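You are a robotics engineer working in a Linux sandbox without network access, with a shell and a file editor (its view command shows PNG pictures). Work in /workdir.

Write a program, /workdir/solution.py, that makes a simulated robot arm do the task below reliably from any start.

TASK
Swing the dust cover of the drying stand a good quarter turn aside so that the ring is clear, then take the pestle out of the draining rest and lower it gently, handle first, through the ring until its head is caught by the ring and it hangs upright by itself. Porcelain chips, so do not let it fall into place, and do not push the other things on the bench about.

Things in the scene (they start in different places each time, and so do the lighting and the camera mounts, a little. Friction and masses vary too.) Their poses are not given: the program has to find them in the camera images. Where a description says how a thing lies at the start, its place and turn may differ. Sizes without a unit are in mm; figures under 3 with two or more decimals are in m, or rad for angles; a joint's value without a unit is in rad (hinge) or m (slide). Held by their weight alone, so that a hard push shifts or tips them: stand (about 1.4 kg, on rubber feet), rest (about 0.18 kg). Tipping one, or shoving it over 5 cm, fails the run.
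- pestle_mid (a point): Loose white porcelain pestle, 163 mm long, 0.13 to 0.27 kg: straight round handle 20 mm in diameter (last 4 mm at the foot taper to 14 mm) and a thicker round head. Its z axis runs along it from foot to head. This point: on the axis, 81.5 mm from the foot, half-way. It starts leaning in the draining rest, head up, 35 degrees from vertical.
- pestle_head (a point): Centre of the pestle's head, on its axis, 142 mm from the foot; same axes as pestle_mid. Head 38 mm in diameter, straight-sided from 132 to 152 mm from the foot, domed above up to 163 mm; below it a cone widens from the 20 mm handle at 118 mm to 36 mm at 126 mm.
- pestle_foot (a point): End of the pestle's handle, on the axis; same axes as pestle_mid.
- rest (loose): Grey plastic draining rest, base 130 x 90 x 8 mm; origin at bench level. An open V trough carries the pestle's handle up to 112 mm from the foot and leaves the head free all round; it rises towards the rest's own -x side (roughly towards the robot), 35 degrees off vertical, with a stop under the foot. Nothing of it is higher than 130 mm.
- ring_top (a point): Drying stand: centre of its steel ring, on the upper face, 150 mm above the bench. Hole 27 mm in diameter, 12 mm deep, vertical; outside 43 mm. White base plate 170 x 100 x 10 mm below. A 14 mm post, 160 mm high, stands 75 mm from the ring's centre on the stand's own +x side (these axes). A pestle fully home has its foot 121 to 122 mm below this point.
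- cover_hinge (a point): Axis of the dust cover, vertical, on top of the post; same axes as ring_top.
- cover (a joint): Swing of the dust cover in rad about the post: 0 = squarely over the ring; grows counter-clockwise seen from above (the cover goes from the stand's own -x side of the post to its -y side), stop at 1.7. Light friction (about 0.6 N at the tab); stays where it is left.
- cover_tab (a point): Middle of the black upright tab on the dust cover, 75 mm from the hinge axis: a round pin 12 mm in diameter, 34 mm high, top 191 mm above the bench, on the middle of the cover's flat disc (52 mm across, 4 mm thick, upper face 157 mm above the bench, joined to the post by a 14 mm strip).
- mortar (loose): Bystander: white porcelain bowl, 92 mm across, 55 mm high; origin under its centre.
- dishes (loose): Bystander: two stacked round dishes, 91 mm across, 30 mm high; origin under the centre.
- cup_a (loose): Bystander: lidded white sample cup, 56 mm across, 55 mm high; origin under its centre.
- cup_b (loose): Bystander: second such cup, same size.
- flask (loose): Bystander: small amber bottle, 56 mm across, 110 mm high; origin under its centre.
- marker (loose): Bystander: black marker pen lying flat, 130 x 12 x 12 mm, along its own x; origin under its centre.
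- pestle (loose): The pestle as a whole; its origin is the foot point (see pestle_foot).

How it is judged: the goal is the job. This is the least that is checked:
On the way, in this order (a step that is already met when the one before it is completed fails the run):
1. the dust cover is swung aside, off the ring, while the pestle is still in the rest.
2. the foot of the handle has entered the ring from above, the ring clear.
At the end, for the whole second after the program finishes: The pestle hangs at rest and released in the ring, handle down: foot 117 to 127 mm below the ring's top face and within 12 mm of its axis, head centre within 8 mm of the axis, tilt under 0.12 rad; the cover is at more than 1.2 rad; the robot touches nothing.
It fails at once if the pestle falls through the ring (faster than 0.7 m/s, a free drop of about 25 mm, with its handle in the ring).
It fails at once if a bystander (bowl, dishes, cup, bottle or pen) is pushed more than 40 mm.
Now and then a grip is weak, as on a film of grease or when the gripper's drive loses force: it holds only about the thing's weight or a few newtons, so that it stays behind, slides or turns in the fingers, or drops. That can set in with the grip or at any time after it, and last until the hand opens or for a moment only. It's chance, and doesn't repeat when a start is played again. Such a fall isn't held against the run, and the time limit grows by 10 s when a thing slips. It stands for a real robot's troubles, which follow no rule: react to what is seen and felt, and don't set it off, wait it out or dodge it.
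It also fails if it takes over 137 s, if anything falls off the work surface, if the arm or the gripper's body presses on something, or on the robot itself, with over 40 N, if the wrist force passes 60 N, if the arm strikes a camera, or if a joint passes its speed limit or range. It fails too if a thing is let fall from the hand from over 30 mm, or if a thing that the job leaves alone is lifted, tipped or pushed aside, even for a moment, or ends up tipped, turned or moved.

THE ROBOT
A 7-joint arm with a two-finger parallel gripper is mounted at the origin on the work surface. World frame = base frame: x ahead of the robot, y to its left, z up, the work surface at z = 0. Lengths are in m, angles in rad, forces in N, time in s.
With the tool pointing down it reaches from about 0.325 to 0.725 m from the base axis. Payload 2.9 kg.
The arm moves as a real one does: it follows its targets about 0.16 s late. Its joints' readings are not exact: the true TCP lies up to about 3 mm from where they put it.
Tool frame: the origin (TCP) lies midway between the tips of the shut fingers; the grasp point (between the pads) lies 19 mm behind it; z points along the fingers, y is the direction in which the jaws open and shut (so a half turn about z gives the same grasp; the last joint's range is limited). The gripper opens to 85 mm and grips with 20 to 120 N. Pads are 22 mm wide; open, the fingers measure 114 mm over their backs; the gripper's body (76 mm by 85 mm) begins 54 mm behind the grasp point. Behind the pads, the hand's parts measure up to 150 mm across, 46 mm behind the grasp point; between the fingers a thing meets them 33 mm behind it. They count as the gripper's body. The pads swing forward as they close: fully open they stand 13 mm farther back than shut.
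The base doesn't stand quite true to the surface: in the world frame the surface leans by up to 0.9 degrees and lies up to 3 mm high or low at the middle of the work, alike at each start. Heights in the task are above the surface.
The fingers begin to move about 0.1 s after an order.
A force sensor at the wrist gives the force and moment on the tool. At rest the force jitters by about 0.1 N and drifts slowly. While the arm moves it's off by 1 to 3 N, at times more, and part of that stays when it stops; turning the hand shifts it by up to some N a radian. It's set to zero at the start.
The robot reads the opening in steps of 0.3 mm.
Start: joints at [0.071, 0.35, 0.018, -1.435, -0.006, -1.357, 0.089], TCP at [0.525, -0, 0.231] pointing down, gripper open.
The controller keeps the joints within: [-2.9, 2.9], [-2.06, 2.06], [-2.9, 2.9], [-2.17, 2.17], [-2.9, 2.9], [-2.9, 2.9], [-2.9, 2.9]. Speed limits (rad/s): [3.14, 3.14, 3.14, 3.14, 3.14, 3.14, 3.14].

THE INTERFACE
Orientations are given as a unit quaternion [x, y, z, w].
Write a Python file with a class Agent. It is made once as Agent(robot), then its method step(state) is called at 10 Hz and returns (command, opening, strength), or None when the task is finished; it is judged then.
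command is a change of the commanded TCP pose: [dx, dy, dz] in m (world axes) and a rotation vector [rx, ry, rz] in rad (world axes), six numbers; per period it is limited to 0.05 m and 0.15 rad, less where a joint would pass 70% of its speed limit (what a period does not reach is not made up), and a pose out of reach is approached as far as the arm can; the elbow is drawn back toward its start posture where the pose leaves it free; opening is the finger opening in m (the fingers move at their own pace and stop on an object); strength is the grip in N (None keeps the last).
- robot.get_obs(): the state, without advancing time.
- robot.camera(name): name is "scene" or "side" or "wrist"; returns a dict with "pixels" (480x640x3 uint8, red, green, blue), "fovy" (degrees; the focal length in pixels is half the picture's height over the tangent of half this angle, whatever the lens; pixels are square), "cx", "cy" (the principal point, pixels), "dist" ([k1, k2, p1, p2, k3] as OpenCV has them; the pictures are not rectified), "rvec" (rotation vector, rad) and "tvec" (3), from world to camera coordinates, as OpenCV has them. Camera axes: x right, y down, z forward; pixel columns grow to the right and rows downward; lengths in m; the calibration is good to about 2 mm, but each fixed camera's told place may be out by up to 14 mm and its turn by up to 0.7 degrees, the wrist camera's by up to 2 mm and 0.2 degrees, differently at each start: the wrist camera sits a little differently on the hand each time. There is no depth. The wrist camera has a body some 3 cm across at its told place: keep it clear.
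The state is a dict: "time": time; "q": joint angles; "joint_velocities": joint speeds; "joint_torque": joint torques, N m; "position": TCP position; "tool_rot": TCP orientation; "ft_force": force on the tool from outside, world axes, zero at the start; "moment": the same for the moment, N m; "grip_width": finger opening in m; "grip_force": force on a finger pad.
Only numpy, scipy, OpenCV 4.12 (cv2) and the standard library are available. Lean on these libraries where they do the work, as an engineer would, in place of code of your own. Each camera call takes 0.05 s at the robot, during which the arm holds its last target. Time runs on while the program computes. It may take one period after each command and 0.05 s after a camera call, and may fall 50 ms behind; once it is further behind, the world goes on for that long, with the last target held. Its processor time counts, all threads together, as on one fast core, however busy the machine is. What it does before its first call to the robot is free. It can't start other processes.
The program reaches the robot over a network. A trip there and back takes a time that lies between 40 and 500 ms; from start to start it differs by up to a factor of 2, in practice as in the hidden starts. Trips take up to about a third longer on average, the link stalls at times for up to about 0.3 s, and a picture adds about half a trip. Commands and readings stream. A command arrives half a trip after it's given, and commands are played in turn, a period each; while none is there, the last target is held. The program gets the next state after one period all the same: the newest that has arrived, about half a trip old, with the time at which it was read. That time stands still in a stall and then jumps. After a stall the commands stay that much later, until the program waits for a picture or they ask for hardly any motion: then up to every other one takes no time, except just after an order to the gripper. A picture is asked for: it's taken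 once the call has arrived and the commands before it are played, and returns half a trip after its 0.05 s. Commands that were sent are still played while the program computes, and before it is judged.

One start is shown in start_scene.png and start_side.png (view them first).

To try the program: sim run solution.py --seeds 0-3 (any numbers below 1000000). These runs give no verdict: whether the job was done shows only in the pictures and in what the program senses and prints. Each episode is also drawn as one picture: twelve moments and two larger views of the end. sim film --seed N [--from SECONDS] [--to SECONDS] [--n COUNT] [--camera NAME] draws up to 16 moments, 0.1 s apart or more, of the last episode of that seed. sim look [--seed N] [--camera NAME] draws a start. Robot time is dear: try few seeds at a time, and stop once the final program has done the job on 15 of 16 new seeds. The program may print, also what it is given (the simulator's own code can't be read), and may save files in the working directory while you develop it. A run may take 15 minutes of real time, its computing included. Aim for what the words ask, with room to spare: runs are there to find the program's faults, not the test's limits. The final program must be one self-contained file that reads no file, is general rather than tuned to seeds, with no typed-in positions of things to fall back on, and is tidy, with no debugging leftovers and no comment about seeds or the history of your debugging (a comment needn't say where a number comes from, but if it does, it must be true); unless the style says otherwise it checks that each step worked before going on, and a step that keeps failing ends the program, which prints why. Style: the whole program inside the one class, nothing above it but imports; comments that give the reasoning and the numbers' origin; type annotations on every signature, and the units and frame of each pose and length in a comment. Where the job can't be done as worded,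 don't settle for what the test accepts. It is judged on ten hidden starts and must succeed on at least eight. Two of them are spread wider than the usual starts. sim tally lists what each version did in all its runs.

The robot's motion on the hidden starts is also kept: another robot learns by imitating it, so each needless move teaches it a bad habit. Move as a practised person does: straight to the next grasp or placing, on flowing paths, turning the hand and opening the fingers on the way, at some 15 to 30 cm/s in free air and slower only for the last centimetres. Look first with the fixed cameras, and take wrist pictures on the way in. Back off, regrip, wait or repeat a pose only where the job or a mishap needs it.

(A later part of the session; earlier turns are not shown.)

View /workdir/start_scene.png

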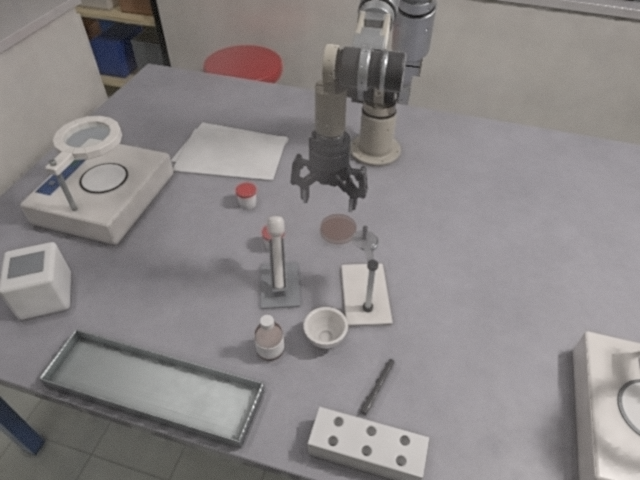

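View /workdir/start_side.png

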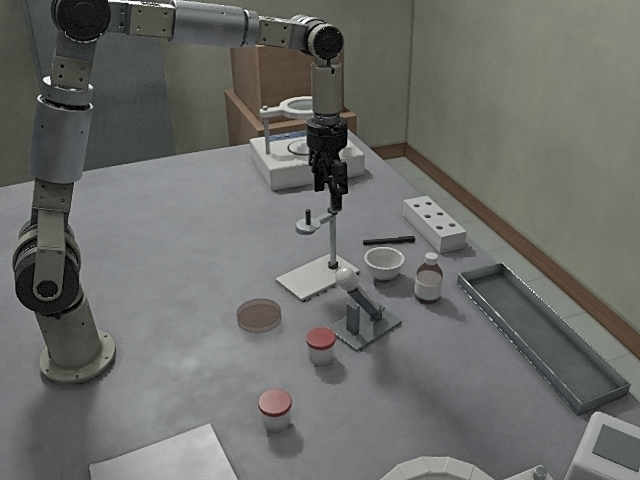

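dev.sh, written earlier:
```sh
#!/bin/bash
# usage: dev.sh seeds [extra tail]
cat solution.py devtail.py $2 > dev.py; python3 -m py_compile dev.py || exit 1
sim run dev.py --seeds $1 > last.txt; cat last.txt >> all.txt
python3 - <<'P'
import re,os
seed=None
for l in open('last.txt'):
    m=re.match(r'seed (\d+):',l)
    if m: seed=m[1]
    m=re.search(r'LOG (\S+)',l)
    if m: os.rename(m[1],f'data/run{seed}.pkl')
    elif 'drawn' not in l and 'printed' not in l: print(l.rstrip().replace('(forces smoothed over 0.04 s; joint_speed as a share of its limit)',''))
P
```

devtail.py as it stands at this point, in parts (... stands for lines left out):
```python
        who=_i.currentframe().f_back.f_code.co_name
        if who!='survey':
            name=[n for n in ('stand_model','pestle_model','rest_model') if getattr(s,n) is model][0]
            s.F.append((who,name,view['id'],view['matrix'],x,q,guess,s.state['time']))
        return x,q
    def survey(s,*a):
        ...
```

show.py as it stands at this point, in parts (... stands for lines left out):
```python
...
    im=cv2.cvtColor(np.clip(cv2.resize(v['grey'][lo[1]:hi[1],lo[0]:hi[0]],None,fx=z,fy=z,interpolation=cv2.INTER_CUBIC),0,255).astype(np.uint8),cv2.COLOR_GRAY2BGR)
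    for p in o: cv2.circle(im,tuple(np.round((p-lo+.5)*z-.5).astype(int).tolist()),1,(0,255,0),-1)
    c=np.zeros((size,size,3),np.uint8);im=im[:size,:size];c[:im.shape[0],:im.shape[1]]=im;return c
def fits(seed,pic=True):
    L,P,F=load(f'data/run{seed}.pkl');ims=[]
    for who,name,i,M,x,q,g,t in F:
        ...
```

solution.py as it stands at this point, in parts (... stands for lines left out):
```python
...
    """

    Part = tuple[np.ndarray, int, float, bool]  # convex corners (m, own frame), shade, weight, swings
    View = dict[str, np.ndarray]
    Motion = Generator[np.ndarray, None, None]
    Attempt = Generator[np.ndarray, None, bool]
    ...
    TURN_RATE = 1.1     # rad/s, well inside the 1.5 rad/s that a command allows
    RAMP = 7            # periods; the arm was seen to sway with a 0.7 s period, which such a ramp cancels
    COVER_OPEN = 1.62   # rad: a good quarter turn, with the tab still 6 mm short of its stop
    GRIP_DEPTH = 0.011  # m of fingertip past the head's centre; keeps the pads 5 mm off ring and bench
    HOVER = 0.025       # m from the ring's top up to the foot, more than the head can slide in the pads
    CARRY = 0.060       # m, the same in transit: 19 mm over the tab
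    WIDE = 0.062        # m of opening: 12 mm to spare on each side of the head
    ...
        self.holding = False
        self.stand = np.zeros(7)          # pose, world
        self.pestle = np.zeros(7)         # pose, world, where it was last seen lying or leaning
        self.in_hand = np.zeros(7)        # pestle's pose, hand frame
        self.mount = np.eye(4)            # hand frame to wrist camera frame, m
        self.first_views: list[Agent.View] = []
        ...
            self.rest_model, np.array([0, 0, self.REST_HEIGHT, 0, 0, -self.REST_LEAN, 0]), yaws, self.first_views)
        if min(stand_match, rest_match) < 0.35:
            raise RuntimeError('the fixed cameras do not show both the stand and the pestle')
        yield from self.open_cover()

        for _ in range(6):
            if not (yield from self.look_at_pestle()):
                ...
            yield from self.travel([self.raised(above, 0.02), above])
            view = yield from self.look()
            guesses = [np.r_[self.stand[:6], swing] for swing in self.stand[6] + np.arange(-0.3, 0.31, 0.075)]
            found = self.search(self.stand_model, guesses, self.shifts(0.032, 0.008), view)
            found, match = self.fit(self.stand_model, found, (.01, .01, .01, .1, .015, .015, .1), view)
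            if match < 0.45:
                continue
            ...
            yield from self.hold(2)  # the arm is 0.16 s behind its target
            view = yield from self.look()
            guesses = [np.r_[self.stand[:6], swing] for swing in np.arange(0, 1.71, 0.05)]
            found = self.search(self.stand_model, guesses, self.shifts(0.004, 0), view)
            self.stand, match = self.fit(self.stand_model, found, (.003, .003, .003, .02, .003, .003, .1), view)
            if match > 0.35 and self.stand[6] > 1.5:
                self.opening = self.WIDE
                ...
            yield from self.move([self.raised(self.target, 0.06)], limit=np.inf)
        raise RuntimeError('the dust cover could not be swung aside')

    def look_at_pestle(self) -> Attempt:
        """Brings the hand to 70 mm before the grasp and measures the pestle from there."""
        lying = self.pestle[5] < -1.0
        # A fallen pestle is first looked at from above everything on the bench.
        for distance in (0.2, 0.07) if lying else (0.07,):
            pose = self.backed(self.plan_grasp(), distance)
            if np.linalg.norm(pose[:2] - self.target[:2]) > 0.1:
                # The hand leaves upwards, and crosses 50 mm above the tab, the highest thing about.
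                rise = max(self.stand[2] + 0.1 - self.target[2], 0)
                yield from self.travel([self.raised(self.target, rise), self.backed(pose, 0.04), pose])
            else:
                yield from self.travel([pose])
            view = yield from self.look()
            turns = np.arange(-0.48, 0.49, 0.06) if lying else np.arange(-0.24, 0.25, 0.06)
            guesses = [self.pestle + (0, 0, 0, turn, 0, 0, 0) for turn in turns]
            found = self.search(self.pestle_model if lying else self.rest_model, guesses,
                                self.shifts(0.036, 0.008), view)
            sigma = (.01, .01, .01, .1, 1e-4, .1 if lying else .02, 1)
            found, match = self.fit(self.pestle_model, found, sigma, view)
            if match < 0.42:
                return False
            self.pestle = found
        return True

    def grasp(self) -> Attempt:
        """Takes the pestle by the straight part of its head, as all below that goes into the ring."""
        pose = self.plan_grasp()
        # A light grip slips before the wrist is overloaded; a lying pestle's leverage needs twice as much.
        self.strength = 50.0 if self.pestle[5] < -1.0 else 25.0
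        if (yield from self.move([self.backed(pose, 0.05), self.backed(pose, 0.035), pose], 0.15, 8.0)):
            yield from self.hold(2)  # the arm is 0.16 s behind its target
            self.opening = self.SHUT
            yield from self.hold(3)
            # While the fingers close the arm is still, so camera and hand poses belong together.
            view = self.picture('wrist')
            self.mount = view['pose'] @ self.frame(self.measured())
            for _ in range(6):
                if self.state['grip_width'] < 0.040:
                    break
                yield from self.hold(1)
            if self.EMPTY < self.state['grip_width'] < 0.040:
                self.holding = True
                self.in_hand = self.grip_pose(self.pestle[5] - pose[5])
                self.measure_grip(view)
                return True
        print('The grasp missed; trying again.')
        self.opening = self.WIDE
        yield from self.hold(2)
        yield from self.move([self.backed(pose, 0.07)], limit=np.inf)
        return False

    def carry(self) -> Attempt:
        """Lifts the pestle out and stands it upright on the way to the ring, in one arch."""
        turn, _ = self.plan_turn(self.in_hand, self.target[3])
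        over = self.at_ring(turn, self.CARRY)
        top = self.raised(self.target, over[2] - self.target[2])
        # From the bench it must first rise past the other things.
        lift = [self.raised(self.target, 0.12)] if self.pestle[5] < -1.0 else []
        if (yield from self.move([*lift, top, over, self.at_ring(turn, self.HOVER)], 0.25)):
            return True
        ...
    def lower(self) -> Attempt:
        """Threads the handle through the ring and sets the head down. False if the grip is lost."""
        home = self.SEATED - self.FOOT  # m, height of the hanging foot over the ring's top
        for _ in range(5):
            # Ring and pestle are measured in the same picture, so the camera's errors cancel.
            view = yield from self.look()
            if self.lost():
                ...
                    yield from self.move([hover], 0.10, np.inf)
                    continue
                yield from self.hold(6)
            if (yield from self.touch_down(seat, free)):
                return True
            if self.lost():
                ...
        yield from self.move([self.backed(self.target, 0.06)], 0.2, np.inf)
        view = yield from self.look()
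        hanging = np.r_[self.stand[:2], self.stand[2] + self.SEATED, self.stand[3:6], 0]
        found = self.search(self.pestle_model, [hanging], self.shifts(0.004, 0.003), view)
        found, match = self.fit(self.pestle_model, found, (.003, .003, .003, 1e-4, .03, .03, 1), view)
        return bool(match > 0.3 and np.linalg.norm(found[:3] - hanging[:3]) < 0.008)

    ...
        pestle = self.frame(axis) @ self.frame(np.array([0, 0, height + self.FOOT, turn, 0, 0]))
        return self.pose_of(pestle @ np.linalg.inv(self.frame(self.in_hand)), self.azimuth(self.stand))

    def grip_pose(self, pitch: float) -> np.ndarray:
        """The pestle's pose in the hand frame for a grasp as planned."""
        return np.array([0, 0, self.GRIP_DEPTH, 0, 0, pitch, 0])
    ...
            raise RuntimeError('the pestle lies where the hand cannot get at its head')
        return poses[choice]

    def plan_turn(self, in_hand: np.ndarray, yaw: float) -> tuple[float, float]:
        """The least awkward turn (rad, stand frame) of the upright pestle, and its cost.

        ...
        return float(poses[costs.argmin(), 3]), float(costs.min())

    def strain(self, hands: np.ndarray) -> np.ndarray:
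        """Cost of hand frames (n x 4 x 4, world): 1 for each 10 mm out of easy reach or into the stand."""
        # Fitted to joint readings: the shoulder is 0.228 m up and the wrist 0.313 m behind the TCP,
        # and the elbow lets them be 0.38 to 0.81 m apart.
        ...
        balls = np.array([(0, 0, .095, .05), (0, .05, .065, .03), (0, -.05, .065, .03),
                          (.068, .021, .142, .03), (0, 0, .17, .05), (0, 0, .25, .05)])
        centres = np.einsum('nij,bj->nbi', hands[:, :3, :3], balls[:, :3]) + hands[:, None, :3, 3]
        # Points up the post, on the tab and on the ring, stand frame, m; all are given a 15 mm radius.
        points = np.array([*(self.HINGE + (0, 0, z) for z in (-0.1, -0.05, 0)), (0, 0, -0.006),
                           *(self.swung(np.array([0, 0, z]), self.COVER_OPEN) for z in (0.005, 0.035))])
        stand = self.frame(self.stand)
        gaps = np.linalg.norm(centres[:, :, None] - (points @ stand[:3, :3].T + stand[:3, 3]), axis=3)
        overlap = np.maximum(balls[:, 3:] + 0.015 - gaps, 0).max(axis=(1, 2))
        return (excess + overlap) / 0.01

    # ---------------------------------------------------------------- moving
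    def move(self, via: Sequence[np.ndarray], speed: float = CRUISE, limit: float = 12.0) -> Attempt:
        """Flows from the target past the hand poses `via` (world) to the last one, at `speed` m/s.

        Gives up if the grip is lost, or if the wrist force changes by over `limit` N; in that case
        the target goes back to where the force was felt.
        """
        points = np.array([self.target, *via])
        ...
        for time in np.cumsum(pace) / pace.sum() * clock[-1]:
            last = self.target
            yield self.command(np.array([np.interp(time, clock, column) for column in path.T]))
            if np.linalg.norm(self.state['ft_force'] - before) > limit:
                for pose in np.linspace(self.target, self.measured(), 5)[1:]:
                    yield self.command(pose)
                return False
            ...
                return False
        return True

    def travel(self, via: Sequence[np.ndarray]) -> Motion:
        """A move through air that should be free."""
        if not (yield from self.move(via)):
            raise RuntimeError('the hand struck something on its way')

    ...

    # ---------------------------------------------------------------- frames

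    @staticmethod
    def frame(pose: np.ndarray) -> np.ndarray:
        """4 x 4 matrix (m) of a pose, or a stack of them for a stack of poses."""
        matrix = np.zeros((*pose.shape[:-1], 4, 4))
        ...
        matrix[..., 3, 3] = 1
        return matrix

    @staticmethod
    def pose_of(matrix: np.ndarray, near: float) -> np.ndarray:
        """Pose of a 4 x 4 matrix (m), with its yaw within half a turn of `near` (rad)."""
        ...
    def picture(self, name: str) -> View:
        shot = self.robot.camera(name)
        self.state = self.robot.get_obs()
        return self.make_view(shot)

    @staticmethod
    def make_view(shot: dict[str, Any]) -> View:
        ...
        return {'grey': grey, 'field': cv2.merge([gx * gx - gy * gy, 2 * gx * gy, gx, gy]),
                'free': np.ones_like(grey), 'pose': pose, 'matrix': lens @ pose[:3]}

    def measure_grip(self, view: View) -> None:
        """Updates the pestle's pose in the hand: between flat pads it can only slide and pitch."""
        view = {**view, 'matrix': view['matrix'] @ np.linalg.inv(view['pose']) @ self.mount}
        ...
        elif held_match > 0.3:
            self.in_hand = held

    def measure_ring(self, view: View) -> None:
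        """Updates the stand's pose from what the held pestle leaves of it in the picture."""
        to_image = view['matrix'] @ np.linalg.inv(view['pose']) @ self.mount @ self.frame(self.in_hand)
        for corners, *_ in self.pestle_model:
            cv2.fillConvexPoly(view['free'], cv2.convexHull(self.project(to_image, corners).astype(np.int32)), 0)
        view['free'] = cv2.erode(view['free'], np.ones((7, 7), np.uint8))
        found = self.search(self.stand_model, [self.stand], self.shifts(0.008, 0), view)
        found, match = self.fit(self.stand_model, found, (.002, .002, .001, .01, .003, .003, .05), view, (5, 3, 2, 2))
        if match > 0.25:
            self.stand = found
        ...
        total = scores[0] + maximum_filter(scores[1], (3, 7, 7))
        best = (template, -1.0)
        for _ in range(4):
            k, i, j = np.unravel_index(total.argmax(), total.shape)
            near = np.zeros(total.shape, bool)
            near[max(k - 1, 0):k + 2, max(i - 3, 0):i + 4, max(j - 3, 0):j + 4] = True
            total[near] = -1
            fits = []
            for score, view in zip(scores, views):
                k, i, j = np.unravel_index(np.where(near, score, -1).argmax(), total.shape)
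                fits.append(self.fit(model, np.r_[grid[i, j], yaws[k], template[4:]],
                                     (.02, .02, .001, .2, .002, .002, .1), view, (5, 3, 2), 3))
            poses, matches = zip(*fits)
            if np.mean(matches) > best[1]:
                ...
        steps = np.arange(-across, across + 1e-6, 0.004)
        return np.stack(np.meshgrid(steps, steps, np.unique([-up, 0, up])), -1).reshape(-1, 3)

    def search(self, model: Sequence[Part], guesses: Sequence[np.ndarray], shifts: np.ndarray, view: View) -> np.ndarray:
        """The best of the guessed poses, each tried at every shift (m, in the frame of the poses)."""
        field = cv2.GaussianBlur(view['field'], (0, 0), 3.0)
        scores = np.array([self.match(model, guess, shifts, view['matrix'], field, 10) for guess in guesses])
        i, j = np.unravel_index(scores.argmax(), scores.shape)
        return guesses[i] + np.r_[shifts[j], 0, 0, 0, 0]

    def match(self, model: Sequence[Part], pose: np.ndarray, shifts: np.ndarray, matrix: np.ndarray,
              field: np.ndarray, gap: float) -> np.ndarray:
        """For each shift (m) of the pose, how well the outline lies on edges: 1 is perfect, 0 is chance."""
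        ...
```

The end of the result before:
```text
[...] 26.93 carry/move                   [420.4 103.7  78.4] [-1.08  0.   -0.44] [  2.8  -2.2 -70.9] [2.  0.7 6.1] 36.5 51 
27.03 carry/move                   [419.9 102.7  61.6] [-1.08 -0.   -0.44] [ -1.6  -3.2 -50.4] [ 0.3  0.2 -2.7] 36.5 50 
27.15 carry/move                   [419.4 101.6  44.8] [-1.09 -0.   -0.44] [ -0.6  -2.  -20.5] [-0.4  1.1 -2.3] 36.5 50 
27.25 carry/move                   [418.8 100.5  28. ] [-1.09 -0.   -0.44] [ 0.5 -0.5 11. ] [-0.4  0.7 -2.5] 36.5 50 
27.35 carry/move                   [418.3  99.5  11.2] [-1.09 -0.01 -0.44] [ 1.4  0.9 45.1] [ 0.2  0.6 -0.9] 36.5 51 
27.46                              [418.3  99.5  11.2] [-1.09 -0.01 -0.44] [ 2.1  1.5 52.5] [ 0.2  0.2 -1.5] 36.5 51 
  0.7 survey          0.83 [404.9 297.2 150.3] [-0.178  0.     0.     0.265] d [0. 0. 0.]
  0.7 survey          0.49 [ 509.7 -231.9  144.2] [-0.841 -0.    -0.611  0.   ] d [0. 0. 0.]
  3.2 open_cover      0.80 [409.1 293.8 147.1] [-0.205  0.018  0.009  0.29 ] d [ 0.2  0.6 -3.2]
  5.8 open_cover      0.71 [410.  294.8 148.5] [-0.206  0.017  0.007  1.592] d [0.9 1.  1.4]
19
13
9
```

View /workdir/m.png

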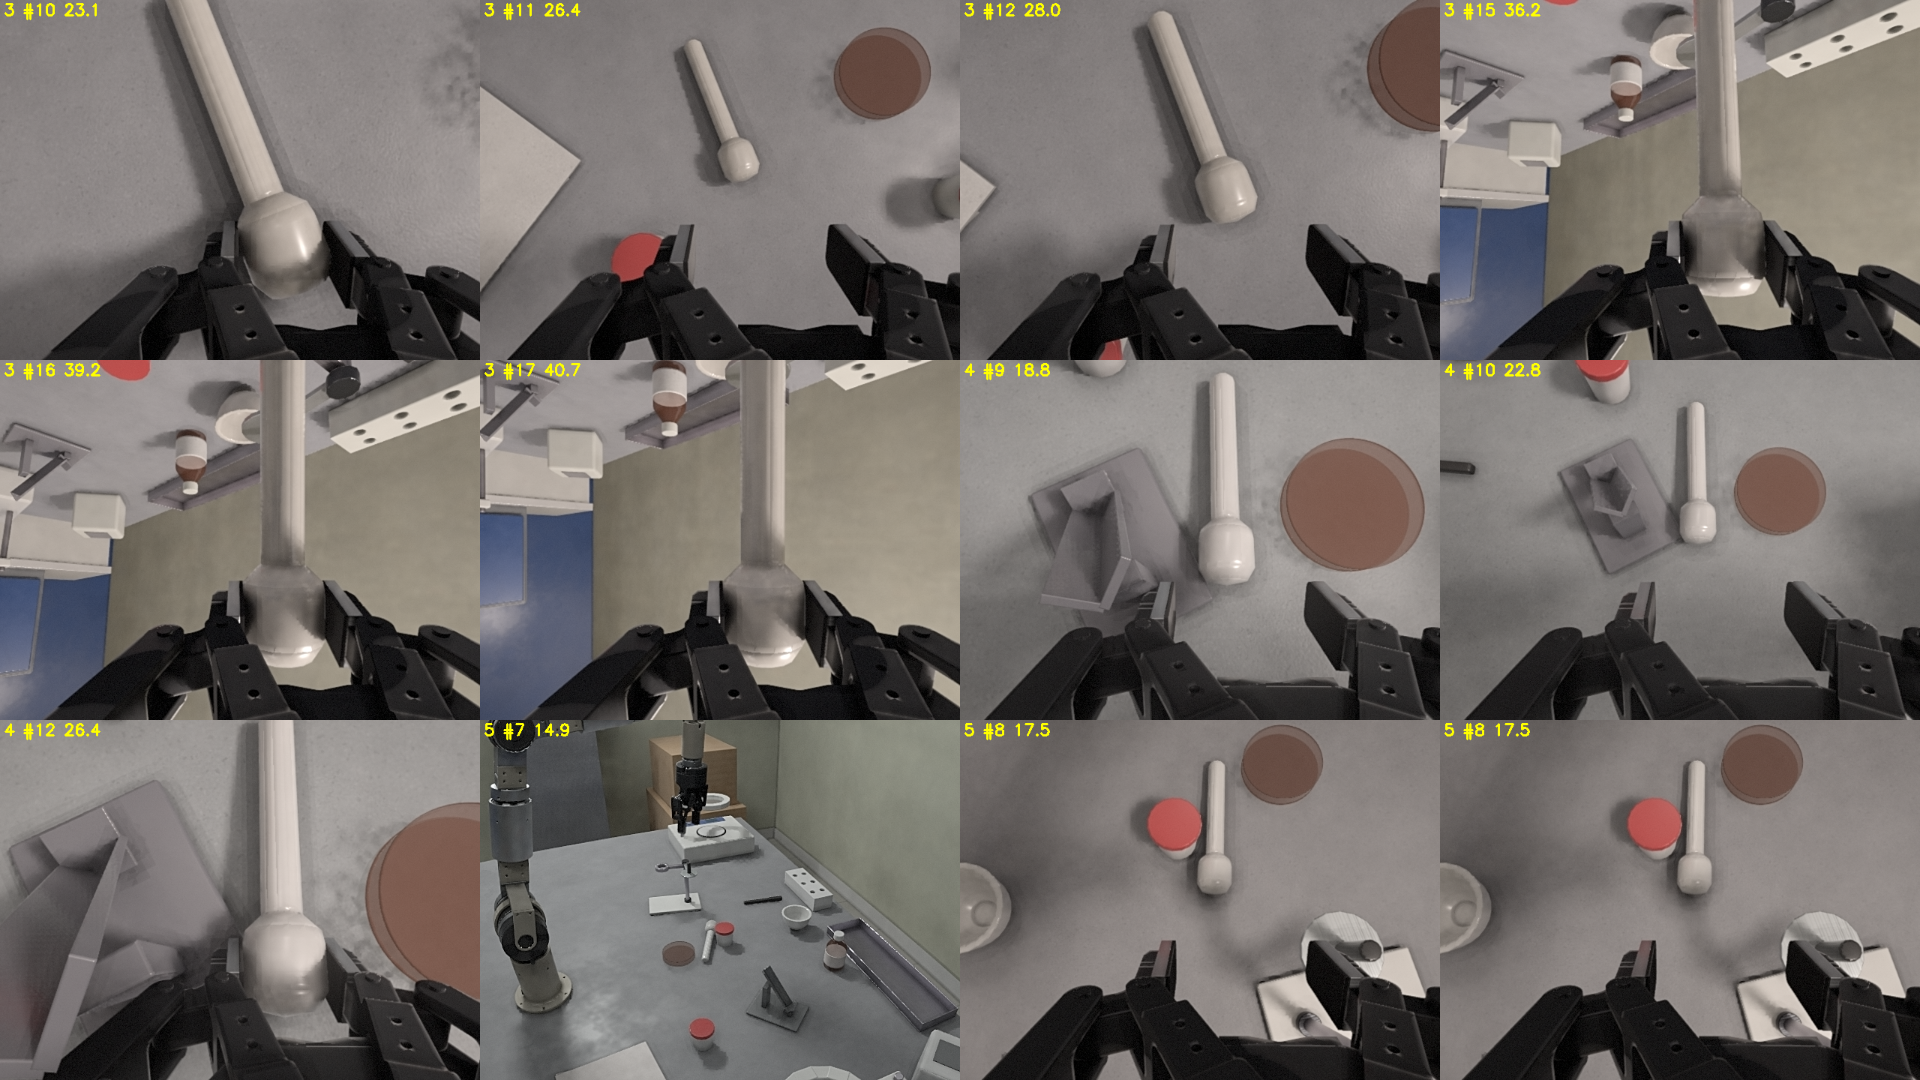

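```bash
cd /workdir; python3 - <<'E'
s=open('solution.py').read()
def rep(a,b,n=1):
    global s
    assert s.count(a)==n,(s.count(a),a)
    s=s.replace(a,b)
def between(a,b,new):
    global s
    i=s.index(a);j=s.index(b,i);s=s[:i]+new+s[j:]

rep("View = dict[str, np.ndarray]","View = dict[str, Any]")
rep("""    GRIP_DEPTH = 0.011  # m of fingertip past the head's centre; keeps the pads 5 mm off ring and bench
""","")
rep("""        self.in_hand = np.zeros(7) ""","""        self.rest = np.zeros(7)           # pose, world, that the pestle has in the rest
        self.in_hand = np.zeros(7) """)
rep("""        yield from self.open_cover()
""","""        self.rest = self.pestle
        yield from self.open_cover()
""")
rep("self.shifts(0.032, 0.008), view)","self.shifts(0.032, 0.008), [view])")
rep(".015, .015, .1), view)",".015, .015, .1), [view])")
rep("self.shifts(0.004, 0), view)","self.shifts(0.004, 0), [view])")
rep(".003, .003, .1), view)",".003, .003, .1), [view])")
rep("self.shifts(0.004, 0.003), view)","self.shifts(0.004, 0.003), [view])")
rep(".03, .03, 1), view)",".03, .03, 1), [view])")

between("    def look_at_pestle","    def carry",'''    def look_at_pestle(self) -> Attempt:
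        """Brings the hand to 70 mm before the grasp and measures the pestle from there."""
        lying = self.lying()
        # A fallen pestle is first looked at from above everything on the bench.
        distances = (0.23, 0.07) if lying and self.target[2] > self.stand[2] else (0.07,)
        for distance in distances:
            pose = self.backed(self.plan_grasp(), distance)
            if distance == distances[0] and np.linalg.norm(pose[:2] - self.target[:2]) > 0.1:
                # The hand leaves upwards, towards 60 mm above the tab, the highest thing about.
                rise = max(self.stand[2] + 0.1 - self.target[2], 0)
                yield from self.travel([self.raised(self.target, rise), self.backed(pose, 0.04), pose])
            else:
                yield from self.travel([pose], 0.15)
            view = yield from self.look()
            turns = np.arange(-0.48, 0.49, 0.06) if lying else np.arange(-0.24, 0.25, 0.06)
            guesses = [self.pestle + (0, 0, 0, turn, 0, 0, 0) for turn in turns]
            found = self.search(self.pestle_model if lying else self.rest_model, guesses,
                                self.shifts(0.036, 0.008), [view])
            sigma = (.01, .01, .01, .1, 1e-4, .1 if lying else .02, 1)
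            found, match = self.fit(self.pestle_model, found, sigma, [view])
            if match < 0.5:
                return False
            self.pestle = found
        return True

    def grasp(self) -> Attempt:
        """Takes the pestle by the straight part of its head, as all below that goes into the ring."""
        pose = self.plan_grasp()
        # A light grip slips before the wrist is overloaded. A lying pestle has twice the leverage,
        # and may have things close beside it, so the fingers go down to it narrowly and slowly.
        self.strength, self.opening, speed = (50.0, 0.05, 0.04) if self.lying() else (25.0, self.WIDE, 0.15)
        if (yield from self.move([self.backed(pose, 0.05), self.backed(pose, 0.035), pose], speed, 8.0)):
            yield from self.hold(2)  # the arm is 0.16 s behind its target
            self.opening = self.SHUT
            yield from self.hold(3)
            # While the fingers close the arm is still, so camera and hand poses belong together.
            view = self.picture('wrist')
            self.mount = view['pose'] @ self.frame(self.measured())
            for _ in range(6):
                if self.state['grip_force'] > 1 or self.state['grip_width'] < 0.039:
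                    break
                yield from self.hold(1)
            if self.EMPTY < self.state['grip_width'] < 0.044:  # a head held askew is up to 43 mm wide
                self.holding = True
                self.in_hand = self.grip_pose(self.pestle[5] - pose[5])
                if not self.lying():
                    self.measure_grip(view)
                return True
        print('The grasp missed; trying again.')
        self.opening = self.WIDE
        yield from self.hold(2)
        yield from self.move([self.backed(pose, 0.07)], limit=np.inf)
        return False

''')
rep("if self.pestle[5] < -1.0 else []","if self.lying() else []")

between("        for _ in range(5):\n            # Ring and","            if (yield from self.touch_down",'''        doubtful = self.lying()  # the grip taken on the bench has the foot outside the wrist picture
        for _ in range(5):
            # Ring and pestle are measured in the same picture, so the camera's errors cancel.
            view = yield from self.look()
            if self.lost():
                break
            if not doubtful:
                doubtful = not self.measure_grip(view)
                self.measure_ring(view)
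            if doubtful:
                self.measure_from_afar()
            turn = self.pose_of(np.linalg.inv(self.frame(self.stand)) @ self.frame(self.target)
                                @ self.frame(self.in_hand), 0)[3]
            hover, seat = self.at_ring(turn, self.HOVER), self.at_ring(turn, home)
            if np.linalg.norm(hover[3:] - self.target[3:]) > 0.1 or np.linalg.norm(hover[:2] - self.target[:2]) > 0.012:
                print('The pestle has shifted in the fingers; setting it upright again.')
                turn, _ = self.plan_turn(self.in_hand, self.target[3])
                yield from self.move([self.at_ring(turn, self.CARRY), self.at_ring(turn, self.HOVER)], 0.15)
                continue

            free = self.state['ft_force'][2]  # N, world z, with the pestle's weight in the hand
            # Legs as (heights of the foot over the ring in m, speed). The first lines up above the ring.
            if doubtful:  # the foot feels its way in, as a miss at speed would overload the wrist
                legs = [((0.015, 0.005), 0.05), ((-0.008,), 0.008), ((home + 0.004,), 0.10)]
            else:
                legs = [((0.015, 0.005, home + 0.0025), 0.10)]
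            clear = True
            for heights, speed in legs:
                clear = clear and (yield from self.move([self.at_ring(turn, h) for h in heights], speed, 5.0))
            if not clear and not self.lost():
                # Within 22 mm of home it is the head, slid down in the pads, that has met the ring.
                if self.target[2] - seat[2] > 0.022:
                    print('The handle caught on the ring; backing out.')
                    doubtful = True
                    yield from self.move([hover], 0.10, np.inf)
                    continue
                yield from self.hold(6)
''')

between("    def grip_pose","    def plan_turn",'''    def lying(self) -> bool:
        """Whether the pestle was last seen on the bench rather than in the rest."""
        return bool(self.pestle[5] < -(self.REST_LEAN + self.BENCH_LEAN) / 2)

    def grip_pose(self, pitch: float) -> np.ndarray:
        """The pestle's pose in the hand frame for a grasp as planned.

        With the fingertips 11 mm past the head's centre the pads stay 5 mm above the ring. On the
        bench 7 mm keeps them above the rest's 8 mm base, beside which the pestle may have stopped.
        """
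        return np.array([0, 0, 0.007 if self.lying() else 0.011, 0, 0, pitch, 0])

    def plan_grasp(self) -> np.ndarray:
        """Hand pose (world) for the grasp, jaws level and across the pestle.

        What the hand does not tilt here it must tilt at the ring, so both ends are weighed. A hand
        20 degrees off the pestle's axis shares the tilt and shows the camera the whole handle; a
        lying pestle is taken 20 degrees off vertical, which keeps the body above the 55 mm cups.
        """
        ahead = self.azimuth(self.pestle)
        # The last joint (2.9 rad) follows the hand's yaw from the arm's direction.
        yaw = ahead + np.clip((self.pestle[3] - ahead + np.pi) % (2 * np.pi) - np.pi, -2.75, 2.75)
        best = max(self.pestle[5] + np.radians(20), -np.radians(20))
        options = []
        for pitch in best + np.radians(np.arange(-20, 21, 5)):
            grip = self.grip_pose(self.pestle[5] - pitch)
            pose = self.backed(np.r_[self.pestle[:3], yaw, 0, pitch], -grip[2])
            # The hand comes in along its own axis and leaves straight up; both ways must be clear.
            rise = np.linspace(0, self.stand[2] + 0.04 - pose[2], 5)
            way = [self.backed(pose, d) for d in rise] + [self.raised(pose, d) for d in rise]
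            strain = self.strain(self.frame(np.array(way))).max()
            options.append((strain + abs(pitch - best) + self.plan_turn(grip, yaw)[1], strain, pose))
        _, strain, pose = options[np.argmin([option[0] for option in options])]
        if strain > 3:
            raise RuntimeError('the pestle lies where the hand cannot get at its head')
        return pose

''')
rep("out of easy reach or into the stand.","out of easy reach or into stand or rest.")
between("        # Points up the post","        return (excess",'''        # Balls up the post and on ring, disc and tab (stand frame), and along the trough (pestle frame).
        on_stand = np.array([*((*self.HINGE[:2], z, 0.018) for z in (-0.1, -0.05, 0)), (0, 0, -0.006, 0.025),
                             *((*self.swung(np.array([0, 0, z]), self.COVER_OPEN), r)
                               for z, r in ((0.005, 0.03), (0.035, 0.015)))])
        on_rest = np.array([(-0.005, 0, z, 0.02) for z in (-0.04, -0.08)])
        overlap = np.zeros(len(hands))
        for things, frame in ((on_stand, self.frame(self.stand)), (on_rest, self.frame(self.rest))):
            gaps = np.linalg.norm(centres[:, :, None] - (things[:, :3] @ frame[:3, :3].T + frame[:3, 3]), axis=3)
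            overlap = np.maximum(overlap, (balls[:, 3:] + things[:, 3] - gaps).max(axis=(1, 2)))
''')
rep("""or if the wrist force changes by over `limit` N; in that case
        the target goes back to where the force was felt.""","""or if the wrist force grows by over `limit` N; in that case
        the target goes back to where the force was felt.""")
rep("""            if np.linalg.norm(self.state['ft_force'] - before) > limit:
""","""            force = self.state['ft_force']
            if np.linalg.norm(force - before) > limit and np.linalg.norm(force) > np.linalg.norm(before):
""")
rep("""    def travel(self, via: Sequence[np.ndarray]) -> Motion:
        \"\"\"A move through air that should be free.\"\"\"
        if not (yield from self.move(via)):""","""    def travel(self, via: Sequence[np.ndarray], speed: float = CRUISE) -> Motion:
        \"\"\"A move past the hand poses `via` (world) through air that should be free.\"\"\"
        if not (yield from self.move(via, speed)):""")
rep("""        return self.make_view(shot)
""","""        # Things look two to five times smaller in the fixed cameras, so searches there are finer.
        return {**self.make_view(shot), 'scale': 1.0 if name == 'wrist' else 0.45}
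""")
between("    def measure_grip","    def measure_ring",'''    def measure_grip(self, view: View) -> bool:
        """Updates the pestle's pose in the hand from a wrist picture. True if it sits as it did."""
        views = [{**view, 'matrix': view['matrix'] @ np.linalg.inv(view['pose']) @ self.mount}]
        before = self.in_hand
        held, held_match = self.fit(self.pestle_model, before, (.003, .002, .003, .02, .02, .03, 1), views, (4, 3, 2))
        moved, moved_match = self.find_in_hand(views)
        found, match = (moved, moved_match) if moved_match > held_match + 0.05 else (held, held_match)
        if match < 0.35:
            return False
        self.in_hand = found
        return bool(np.linalg.norm(found[:3] - before[:3]) < 0.004 and abs(found[5] - before[5]) < 0.06)

    def measure_from_afar(self) -> None:
        """Updates the pestle's pose in the hand from the fixed cameras, which see all of it.

        Each camera is first set right by where it sees the stand, which the foot is just above.
        """
        views = []
        for name in ('scene', 'side'):
            view = self.picture(name)
            found = self.search(self.stand_model, [self.stand], self.shifts(0.04, 0), [view])
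            found, match = self.fit(self.stand_model, found, (.01, .01, .003, .02, .005, .005, .02), [view], (4, 3, 2))
            if match > 0.35:
                error = self.frame(found) @ np.linalg.inv(self.frame(self.stand))
                views.append({**view, 'matrix': view['matrix'] @ error @ self.frame(self.measured())})
        if views:
            found, match = self.find_in_hand(views)
            if match > 0.25:
                self.in_hand = found

    def find_in_hand(self, views: Sequence[View]) -> tuple[np.ndarray, float]:
        """Pose (hand frame, as are the views) and match of a pestle that may have slid and pitched in the pads."""
        guesses = [self.grip_pose(pitch) for pitch in self.in_hand[5] + np.arange(-0.81, 0.82, 0.03)]
        slides = self.box(np.arange(-12, 13, 2), (0,), np.arange(-22, 7, 2))
        found = self.search(self.pestle_model, guesses, slides, views)
        return self.fit(self.pestle_model, found, (.003, .002, .003, .02, .02, .03, 1), views, (5, 3, 2, 2))

''')
rep("self.shifts(0.008, 0), view)","self.shifts(0.008, 0), [view])")
rep(".003, .003, .05), view, (5, 3, 2, 2))",".003, .003, .05), [view], (5, 3, 2, 2))")
rep(".002, .002, .1), view, (5, 3, 2), 3))",".002, .002, .1), [view], (5, 3, 2)))")
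between("    def search(","        i, j = np.unravel",'''    def search(self, model: Sequence[Part], guesses: Sequence[np.ndarray], shifts: np.ndarray,
               views: Sequence[View]) -> np.ndarray:
        """The best of the guessed poses, each tried at every shift (m, in the frame of the poses)."""
        scores = np.zeros((len(guesses), len(shifts)))
        for view in views:
            field = cv2.GaussianBlur(view['field'], (0, 0), 3 * view['scale'])
            scores += [self.match(model, guess, shifts, view['matrix'], field, 10 * view['scale']) for guess in guesses]
''')
between("    def fit(","    @staticmethod\n    def find_edges",'''    def fit(self, model: Sequence[Part], guess: np.ndarray, sigma: Sequence[float], views: Sequence[View],
            reaches: Sequence[int] = (8, 5, 3, 2, 2)) -> tuple[np.ndarray, float]:
        """Pulls the outline onto the edges within each reach (pixels) in turn; gives pose and match.

        sigma (m and rad) says how far each of the pose's numbers may be from the guess.
        """
        pose, prior = guess.copy(), np.array(sigma, float) ** -2
        for reach in reaches:
            slope, offset, trust = map(np.concatenate, zip(*(self.pulls(model, pose, view, reach) for view in views)))
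            change = np.zeros(7)
            for _ in range(6):  # Cauchy weights let go of shadows and of what the fingers hide
                weighted = slope.T * (trust / (1 + ((offset - slope @ change) / (reach / 4)) ** 2))
                change = np.linalg.solve(weighted @ slope + np.diag(prior), weighted @ offset + prior * (guess - pose))
            pose += change
        matches = [self.match(model, pose, np.zeros((1, 3)), view['matrix'], view['field'], 4) for view in views]
        return pose, float(np.mean(matches))

    def pulls(self, model: Sequence[Part], pose: np.ndarray, view: View,
              reach: int) -> tuple[np.ndarray, np.ndarray, np.ndarray]:
        """For each outline point: its outward motion (pixels) per unit of the pose, its edge's offset, its trust."""
        points, pixels, normals, (shade, weight, swings) = self.outline(model, pose, view['matrix'], 4)
        offset, trust = self.find_edges(view, pixels, normals, shade, reach)
        nudge = 1e-5
        moved = [self.project(view['matrix'] @ frame, points) for frame in self.frame(pose[:6] + nudge * np.eye(6))]
        moved.append(self.project(view['matrix'] @ self.frame(pose),
                                  np.where(swings[:, None], self.swung(points, nudge), points)))
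        return ((np.array(moved) - pixels) * normals).sum(axis=2).T / nudge, offset, trust * weight

''')
open('solution.py','w').write(s)
s=open('devtail.py').read()
s=s.replace("""s.F.append((who,name,view['id'],view['matrix'],x,q,guess,s.state['time']))""","""for v in view: s.F.append((who,name,v['id'],v['matrix'],x,q,guess,s.state['time']))""")
open('devtail.py','w').write(s)
s=open('show.py').read()
s=s.replace("def fits(seed,pic=True):","def fits(seed,pic=True,skip=0):").replace("g,t in F:","g,t in F[skip:]:").replace("g[-2][4]","g[-1][4]")
open('show.py','w').write(s)
E
./dev.sh 3-5 injB.py; for s in 3 4 5; do python3 show.py phases $s; python3 show.py fits $s 0 7; done;  python3 show.py fits 3 1 7 >/dev/null
```

View /workdir/m.png

```text
seed 3: ran (60.43 s, 0.91 s of it while the program computed)
  peaks : {'wrist_N': 10.63, 'joint_speed': 0.46}
    The pestle slipped out of the fingers.
    Looking for the pestle on the bench.
    The handle caught on the ring; backing out.
    The pestle has shifted in the fingers; setting it upright again.
    The handle caught on the ring; backing out.
    The pestle has shifted in the fingers; setting it upright again.
    The handle caught on the ring; backing out.
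    Stopped: the pestle could not be seated in the ring.
seed 4: ran (36.57 s, 0.73 s of it while the program computed)
  peaks : {'wrist_N': 6.59, 'joint_speed': 0.61}
    The pestle slipped out of the fingers.
    Looking for the pestle on the bench.
    Done: the pestle hangs in the ring.
seed 5: ran (36.98 s, 0.72 s of it while the program computed)
  peaks : {'wrist_N': 7.66, 'joint_speed': 0.41}
    The pestle slipped out of the fingers.
    Looking for the pestle on the bench.
    Done: the pestle hangs in the ring.
3 run
open_cover/travel/move 0.0(14,2N) open_cover/move 2.6(19,3N) open_cover/hold 5.0(2,1N) look_at_pestle/travel/move 5.2(27,2N) grasp/move 8.5(12,1N) grasp/hold 10.3(5,1N) carry/move 10.8(24,9N) search_bench/hold 13.7(8,1N) look_at_pestle/travel/move 14.5(48,2N) grasp/move 21.0(23,1N) grasp/hold 23.8(5,0N) carry/move 24.3(34,10N) lower/move 28.2(77,8N) lower/look/hold 39.1(1,2N) lower/move 39.7(149,7N)  58.8(1,3N)  
 q [-0.61 -0.11 -0.35 -1.91 -1.34 -1.77 -2.77] [ 1.14  0.68  0.63 -1.1   0.24 -0.93  0.21]
 15.5 survey          0.75 [ 356.4 -138.6   19. ] [ 2.762  0.    -1.501  0.   ] d [0. 0. 0.]
 19.2 look_at_pestle  0.90 [ 347.3 -127.9   10.8] [ 2.717  0.    -1.515  0.   ] d [-1.1 -1.2 -0.2]
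 21.5 look_at_pestle  0.90 [ 347.3 -129.6   13.6] [ 2.713  0.    -1.51   0.   ] d [-0.  -1.8  2.8]
 29.3 measure_from_afar 0.78 [538.3 207.8 148.8] [0.074 0.013 0.002 1.589] d [ 1.5 -2.8 -0.4]
 29.8 measure_from_afar 0.80 [534.2 194.3 147.8] [0.071 0.013 0.002 1.59 ] d [ 1.3  3.7 -1.4]
 29.8 find_in_hand    0.28 [-0.  -0.7  8.9] [ 0.005  0.002 -1.257  0.   ] d [ 2.  -0.7 -0.1]
 29.8 find_in_hand    0.28 [-0.  -0.7  8.9] [ 0.005  0.002 -1.257  0.   ] d [ 2.  -0.7 -0.1]
 37.7 measure_from_afar 0.78 [538.3 207.7 148.7] [0.076 0.014 0.002 1.587] d [ 1.4 -2.9 -0.5]
 38.2 measure_from_afar 0.80 [534.1 194.3 147.9] [0.072 0.013 0.002 1.59 ] d [ 1.2  3.6 -1.3]
 38.2 find_in_hand    0.36 [-0.1  0.   8.8] [ 0.007  0.004 -1.036  0.   ] d [-0.1  0.  -2.2]
 38.2 find_in_hand    0.36 [-0.1  0.   8.8] [ 0.007  0.004 -1.036  0.   ] d [-0.1  0.  -2.2]
 40.2 measure_from_afar 0.78 [538.3 207.8 148.8] [0.075 0.013 0.002 1.588] d [ 1.4 -2.8 -0.4]
 40.7 measure_from_afar 0.78 [534.2 194.5 147.6] [0.072 0.013 0.002 1.589] d [ 1.4  3.9 -1.6]
 40.7 find_in_hand    0.32 [ 0.1 -0.2  8.1] [ 0.006  0.004 -1.011  0.   ] d [ 0.1 -0.2 -0.9]
 40.7 find_in_hand    0.32 [ 0.1 -0.2  8.1] [ 0.006  0.004 -1.011  0.   ] d [ 0.1 -0.2 -0.9]
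 48.7 measure_from_afar 0.78 [538.3 207.9 148.7] [0.075 0.013 0.002 1.589] d [ 1.4 -2.8 -0.5]
 49.1 measure_from_afar 0.80 [534.1 194.3 147.8] [0.071 0.013 0.002 1.589] d [ 1.3  3.7 -1.4]
 49.1 find_in_hand    0.35 [ 2.2 -1.   8.6] [ 0.007  0.009 -0.651  0.   ] d [ 0.2 -1.  -2.4]
 49.1 find_in_hand    0.35 [ 2.2 -1.   8.6] [ 0.007  0.009 -0.651  0.   ] d [ 0.2 -1.  -2.4]
 51.2 measure_from_afar 0.78 [538.3 207.9 148.8] [0.074 0.013 0.002 1.588] d [ 1.4 -2.7 -0.4]
 51.7 measure_from_afar 0.79 [534.2 194.4 147.8] [0.071 0.013 0.002 1.589] d [ 1.3  3.7 -1.4]
 51.7 find_in_hand    0.36 [0.6 0.  7.2] [ 0.004  0.006 -0.624  0.   ] d [ 0.6  0.  -3.8]
 51.7 find_in_hand    0.36 [0.6 0.  7.2] [ 0.004  0.006 -0.624  0.   ] d [ 0.6  0.  -3.8]
open_cover/travel/move 0.0(13,1N) open_cover/move 2.4(19,2N) open_cover/hold 4.8(2,1N) look_at_pestle/travel/move 4.9(26,2N) look_at_pestle/look/hold 8.1(1,0N) grasp/move 8.7(12,1N) grasp/hold 9.9(5,1N) carry/move 10.4(20,3N) search_bench/hold 12.8(8,2N) look_at_pestle/travel/move 13.6(33,2N) grasp/move 18.3(22,1N) grasp/hold 21.0(5,1N) carry/move 21.5(33,7N) lower/move 25.3(49,2N) lower/touch_down 31.4(19,2N) lower/touch_down/hold 33.3(2,3N) leave_hanging/hold 33.5(1,4N) leave_hanging/move 33.6(10,4N)  34.6(1,1N)  
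 q [-0.42 -0.   -0.27 -2.11 -0.95 -2.33 -1.11] [ 0.66  1.17  0.17 -0.76  0.1  -0.75  1.51]
 14.5 survey          0.71 [368.7  81.4  19. ] [-0.536 -0.    -1.501  0.   ] d [0. 0. 0.]
 16.8 look_at_pestle  0.94 [371.2  63.2  41.2] [-0.386 -0.    -1.281  0.   ] d [ 6.5  1.8 30.3]
 18.8 look_at_pestle  0.69 [367.9  63.9  49.5] [-0.391 -0.    -1.263  0.   ] d [ 4.7  0.7 16.3]
 26.1 measure_from_afar 0.72 [ 544.3 -163.6  145.6] [-0.376  0.016  0.009  1.626] d [0.9 1.  3.7]
 26.5 measure_from_afar 0.77 [ 550.5 -163.9  143.5] [-0.371  0.013  0.012  1.623] d [-0.8 -3.3  1.7]
 26.5 find_in_hand    0.40 [ 6.6 -1.3  5.8] [-0.001 -0.    -1.267  0.   ] d [ 2.6 -1.3  0.8]
 26.5 find_in_hand    0.40 [ 6.6 -1.3  5.8] [-0.001 -0.    -1.267  0.   ] d [ 2.6 -1.3  0.8]
 35.1 leave_hanging   0.58 [ 555.6 -159.5  161.4] [-0.387 -0.013 -0.001  0.   ] d [ 0.2  1.1 -1. ]
open_cover/travel/move 0.0(18,2N) open_cover/move 2.8(18,3N) open_cover/hold 5.0(2,1N) look_at_pestle/travel/move 5.3(25,1N) look_at_pestle/look/hold 8.3(1,1N) grasp/move 8.8(12,1N) grasp/hold 10.0(5,1N) carry/move 10.5(23,8N) search_bench/hold 13.2(8,1N) look_at_pestle/travel/move 14.1(38,2N) grasp/move 19.4(23,2N) grasp/hold 22.1(5,1N) carry/move 22.6(33,5N) lower/move 26.3(51,2N) lower/touch_down 32.7(11,3N) lower/touch_down/hold 33.8(2,3N) leave_hanging/hold 33.9(1,4N) leave_hanging/move 34.1(10,5N)  35.1(1,1N)  
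 q [-0.12  0.07 -0.34 -1.92 -0.22 -1.86 -0.5 ] [ 0.57  0.8   0.19 -0.88  1.2  -0.82  2.67]
 14.9 survey          0.62 [501.6  70.   18.9] [-2.205 -0.    -1.501  0.   ] d [0. 0. 0.]
 17.6 look_at_pestle  0.88 [501.5  72.8  11.6] [-2.217 -0.    -1.494  0.   ] d [-0.  -1.1  0.7]
 19.8 look_at_pestle  0.89 [502.3  72.4  13.9] [-2.218 -0.    -1.493  0.   ] d [ 0.8 -0.5  2.3]
 27.1 measure_from_afar 0.75 [405.1 283.  149.5] [-0.188  0.015  0.008  1.602] d [-0.9  0.2  1.1]
 27.6 measure_from_afar 0.77 [405.1 305.8 151.1] [-0.183  0.015  0.008  1.61 ] d [-0.8 -5.   2.7]
 27.6 find_in_hand    0.63 [-4.1 -1.   5.2] [-0.007 -0.004 -1.09   0.   ] d [ 1.9 -1.   0.2]
 27.6 find_in_hand    0.63 [-4.1 -1.   5.2] [-0.007 -0.004 -1.09   0.   ] d [ 1.9 -1.   0.2]
 35.6 leave_hanging   0.76 [410.7 296.1 169.5] [-0.206  0.024 -0.004  0.   ] d [ 0.7 -2.7  0.6]
```

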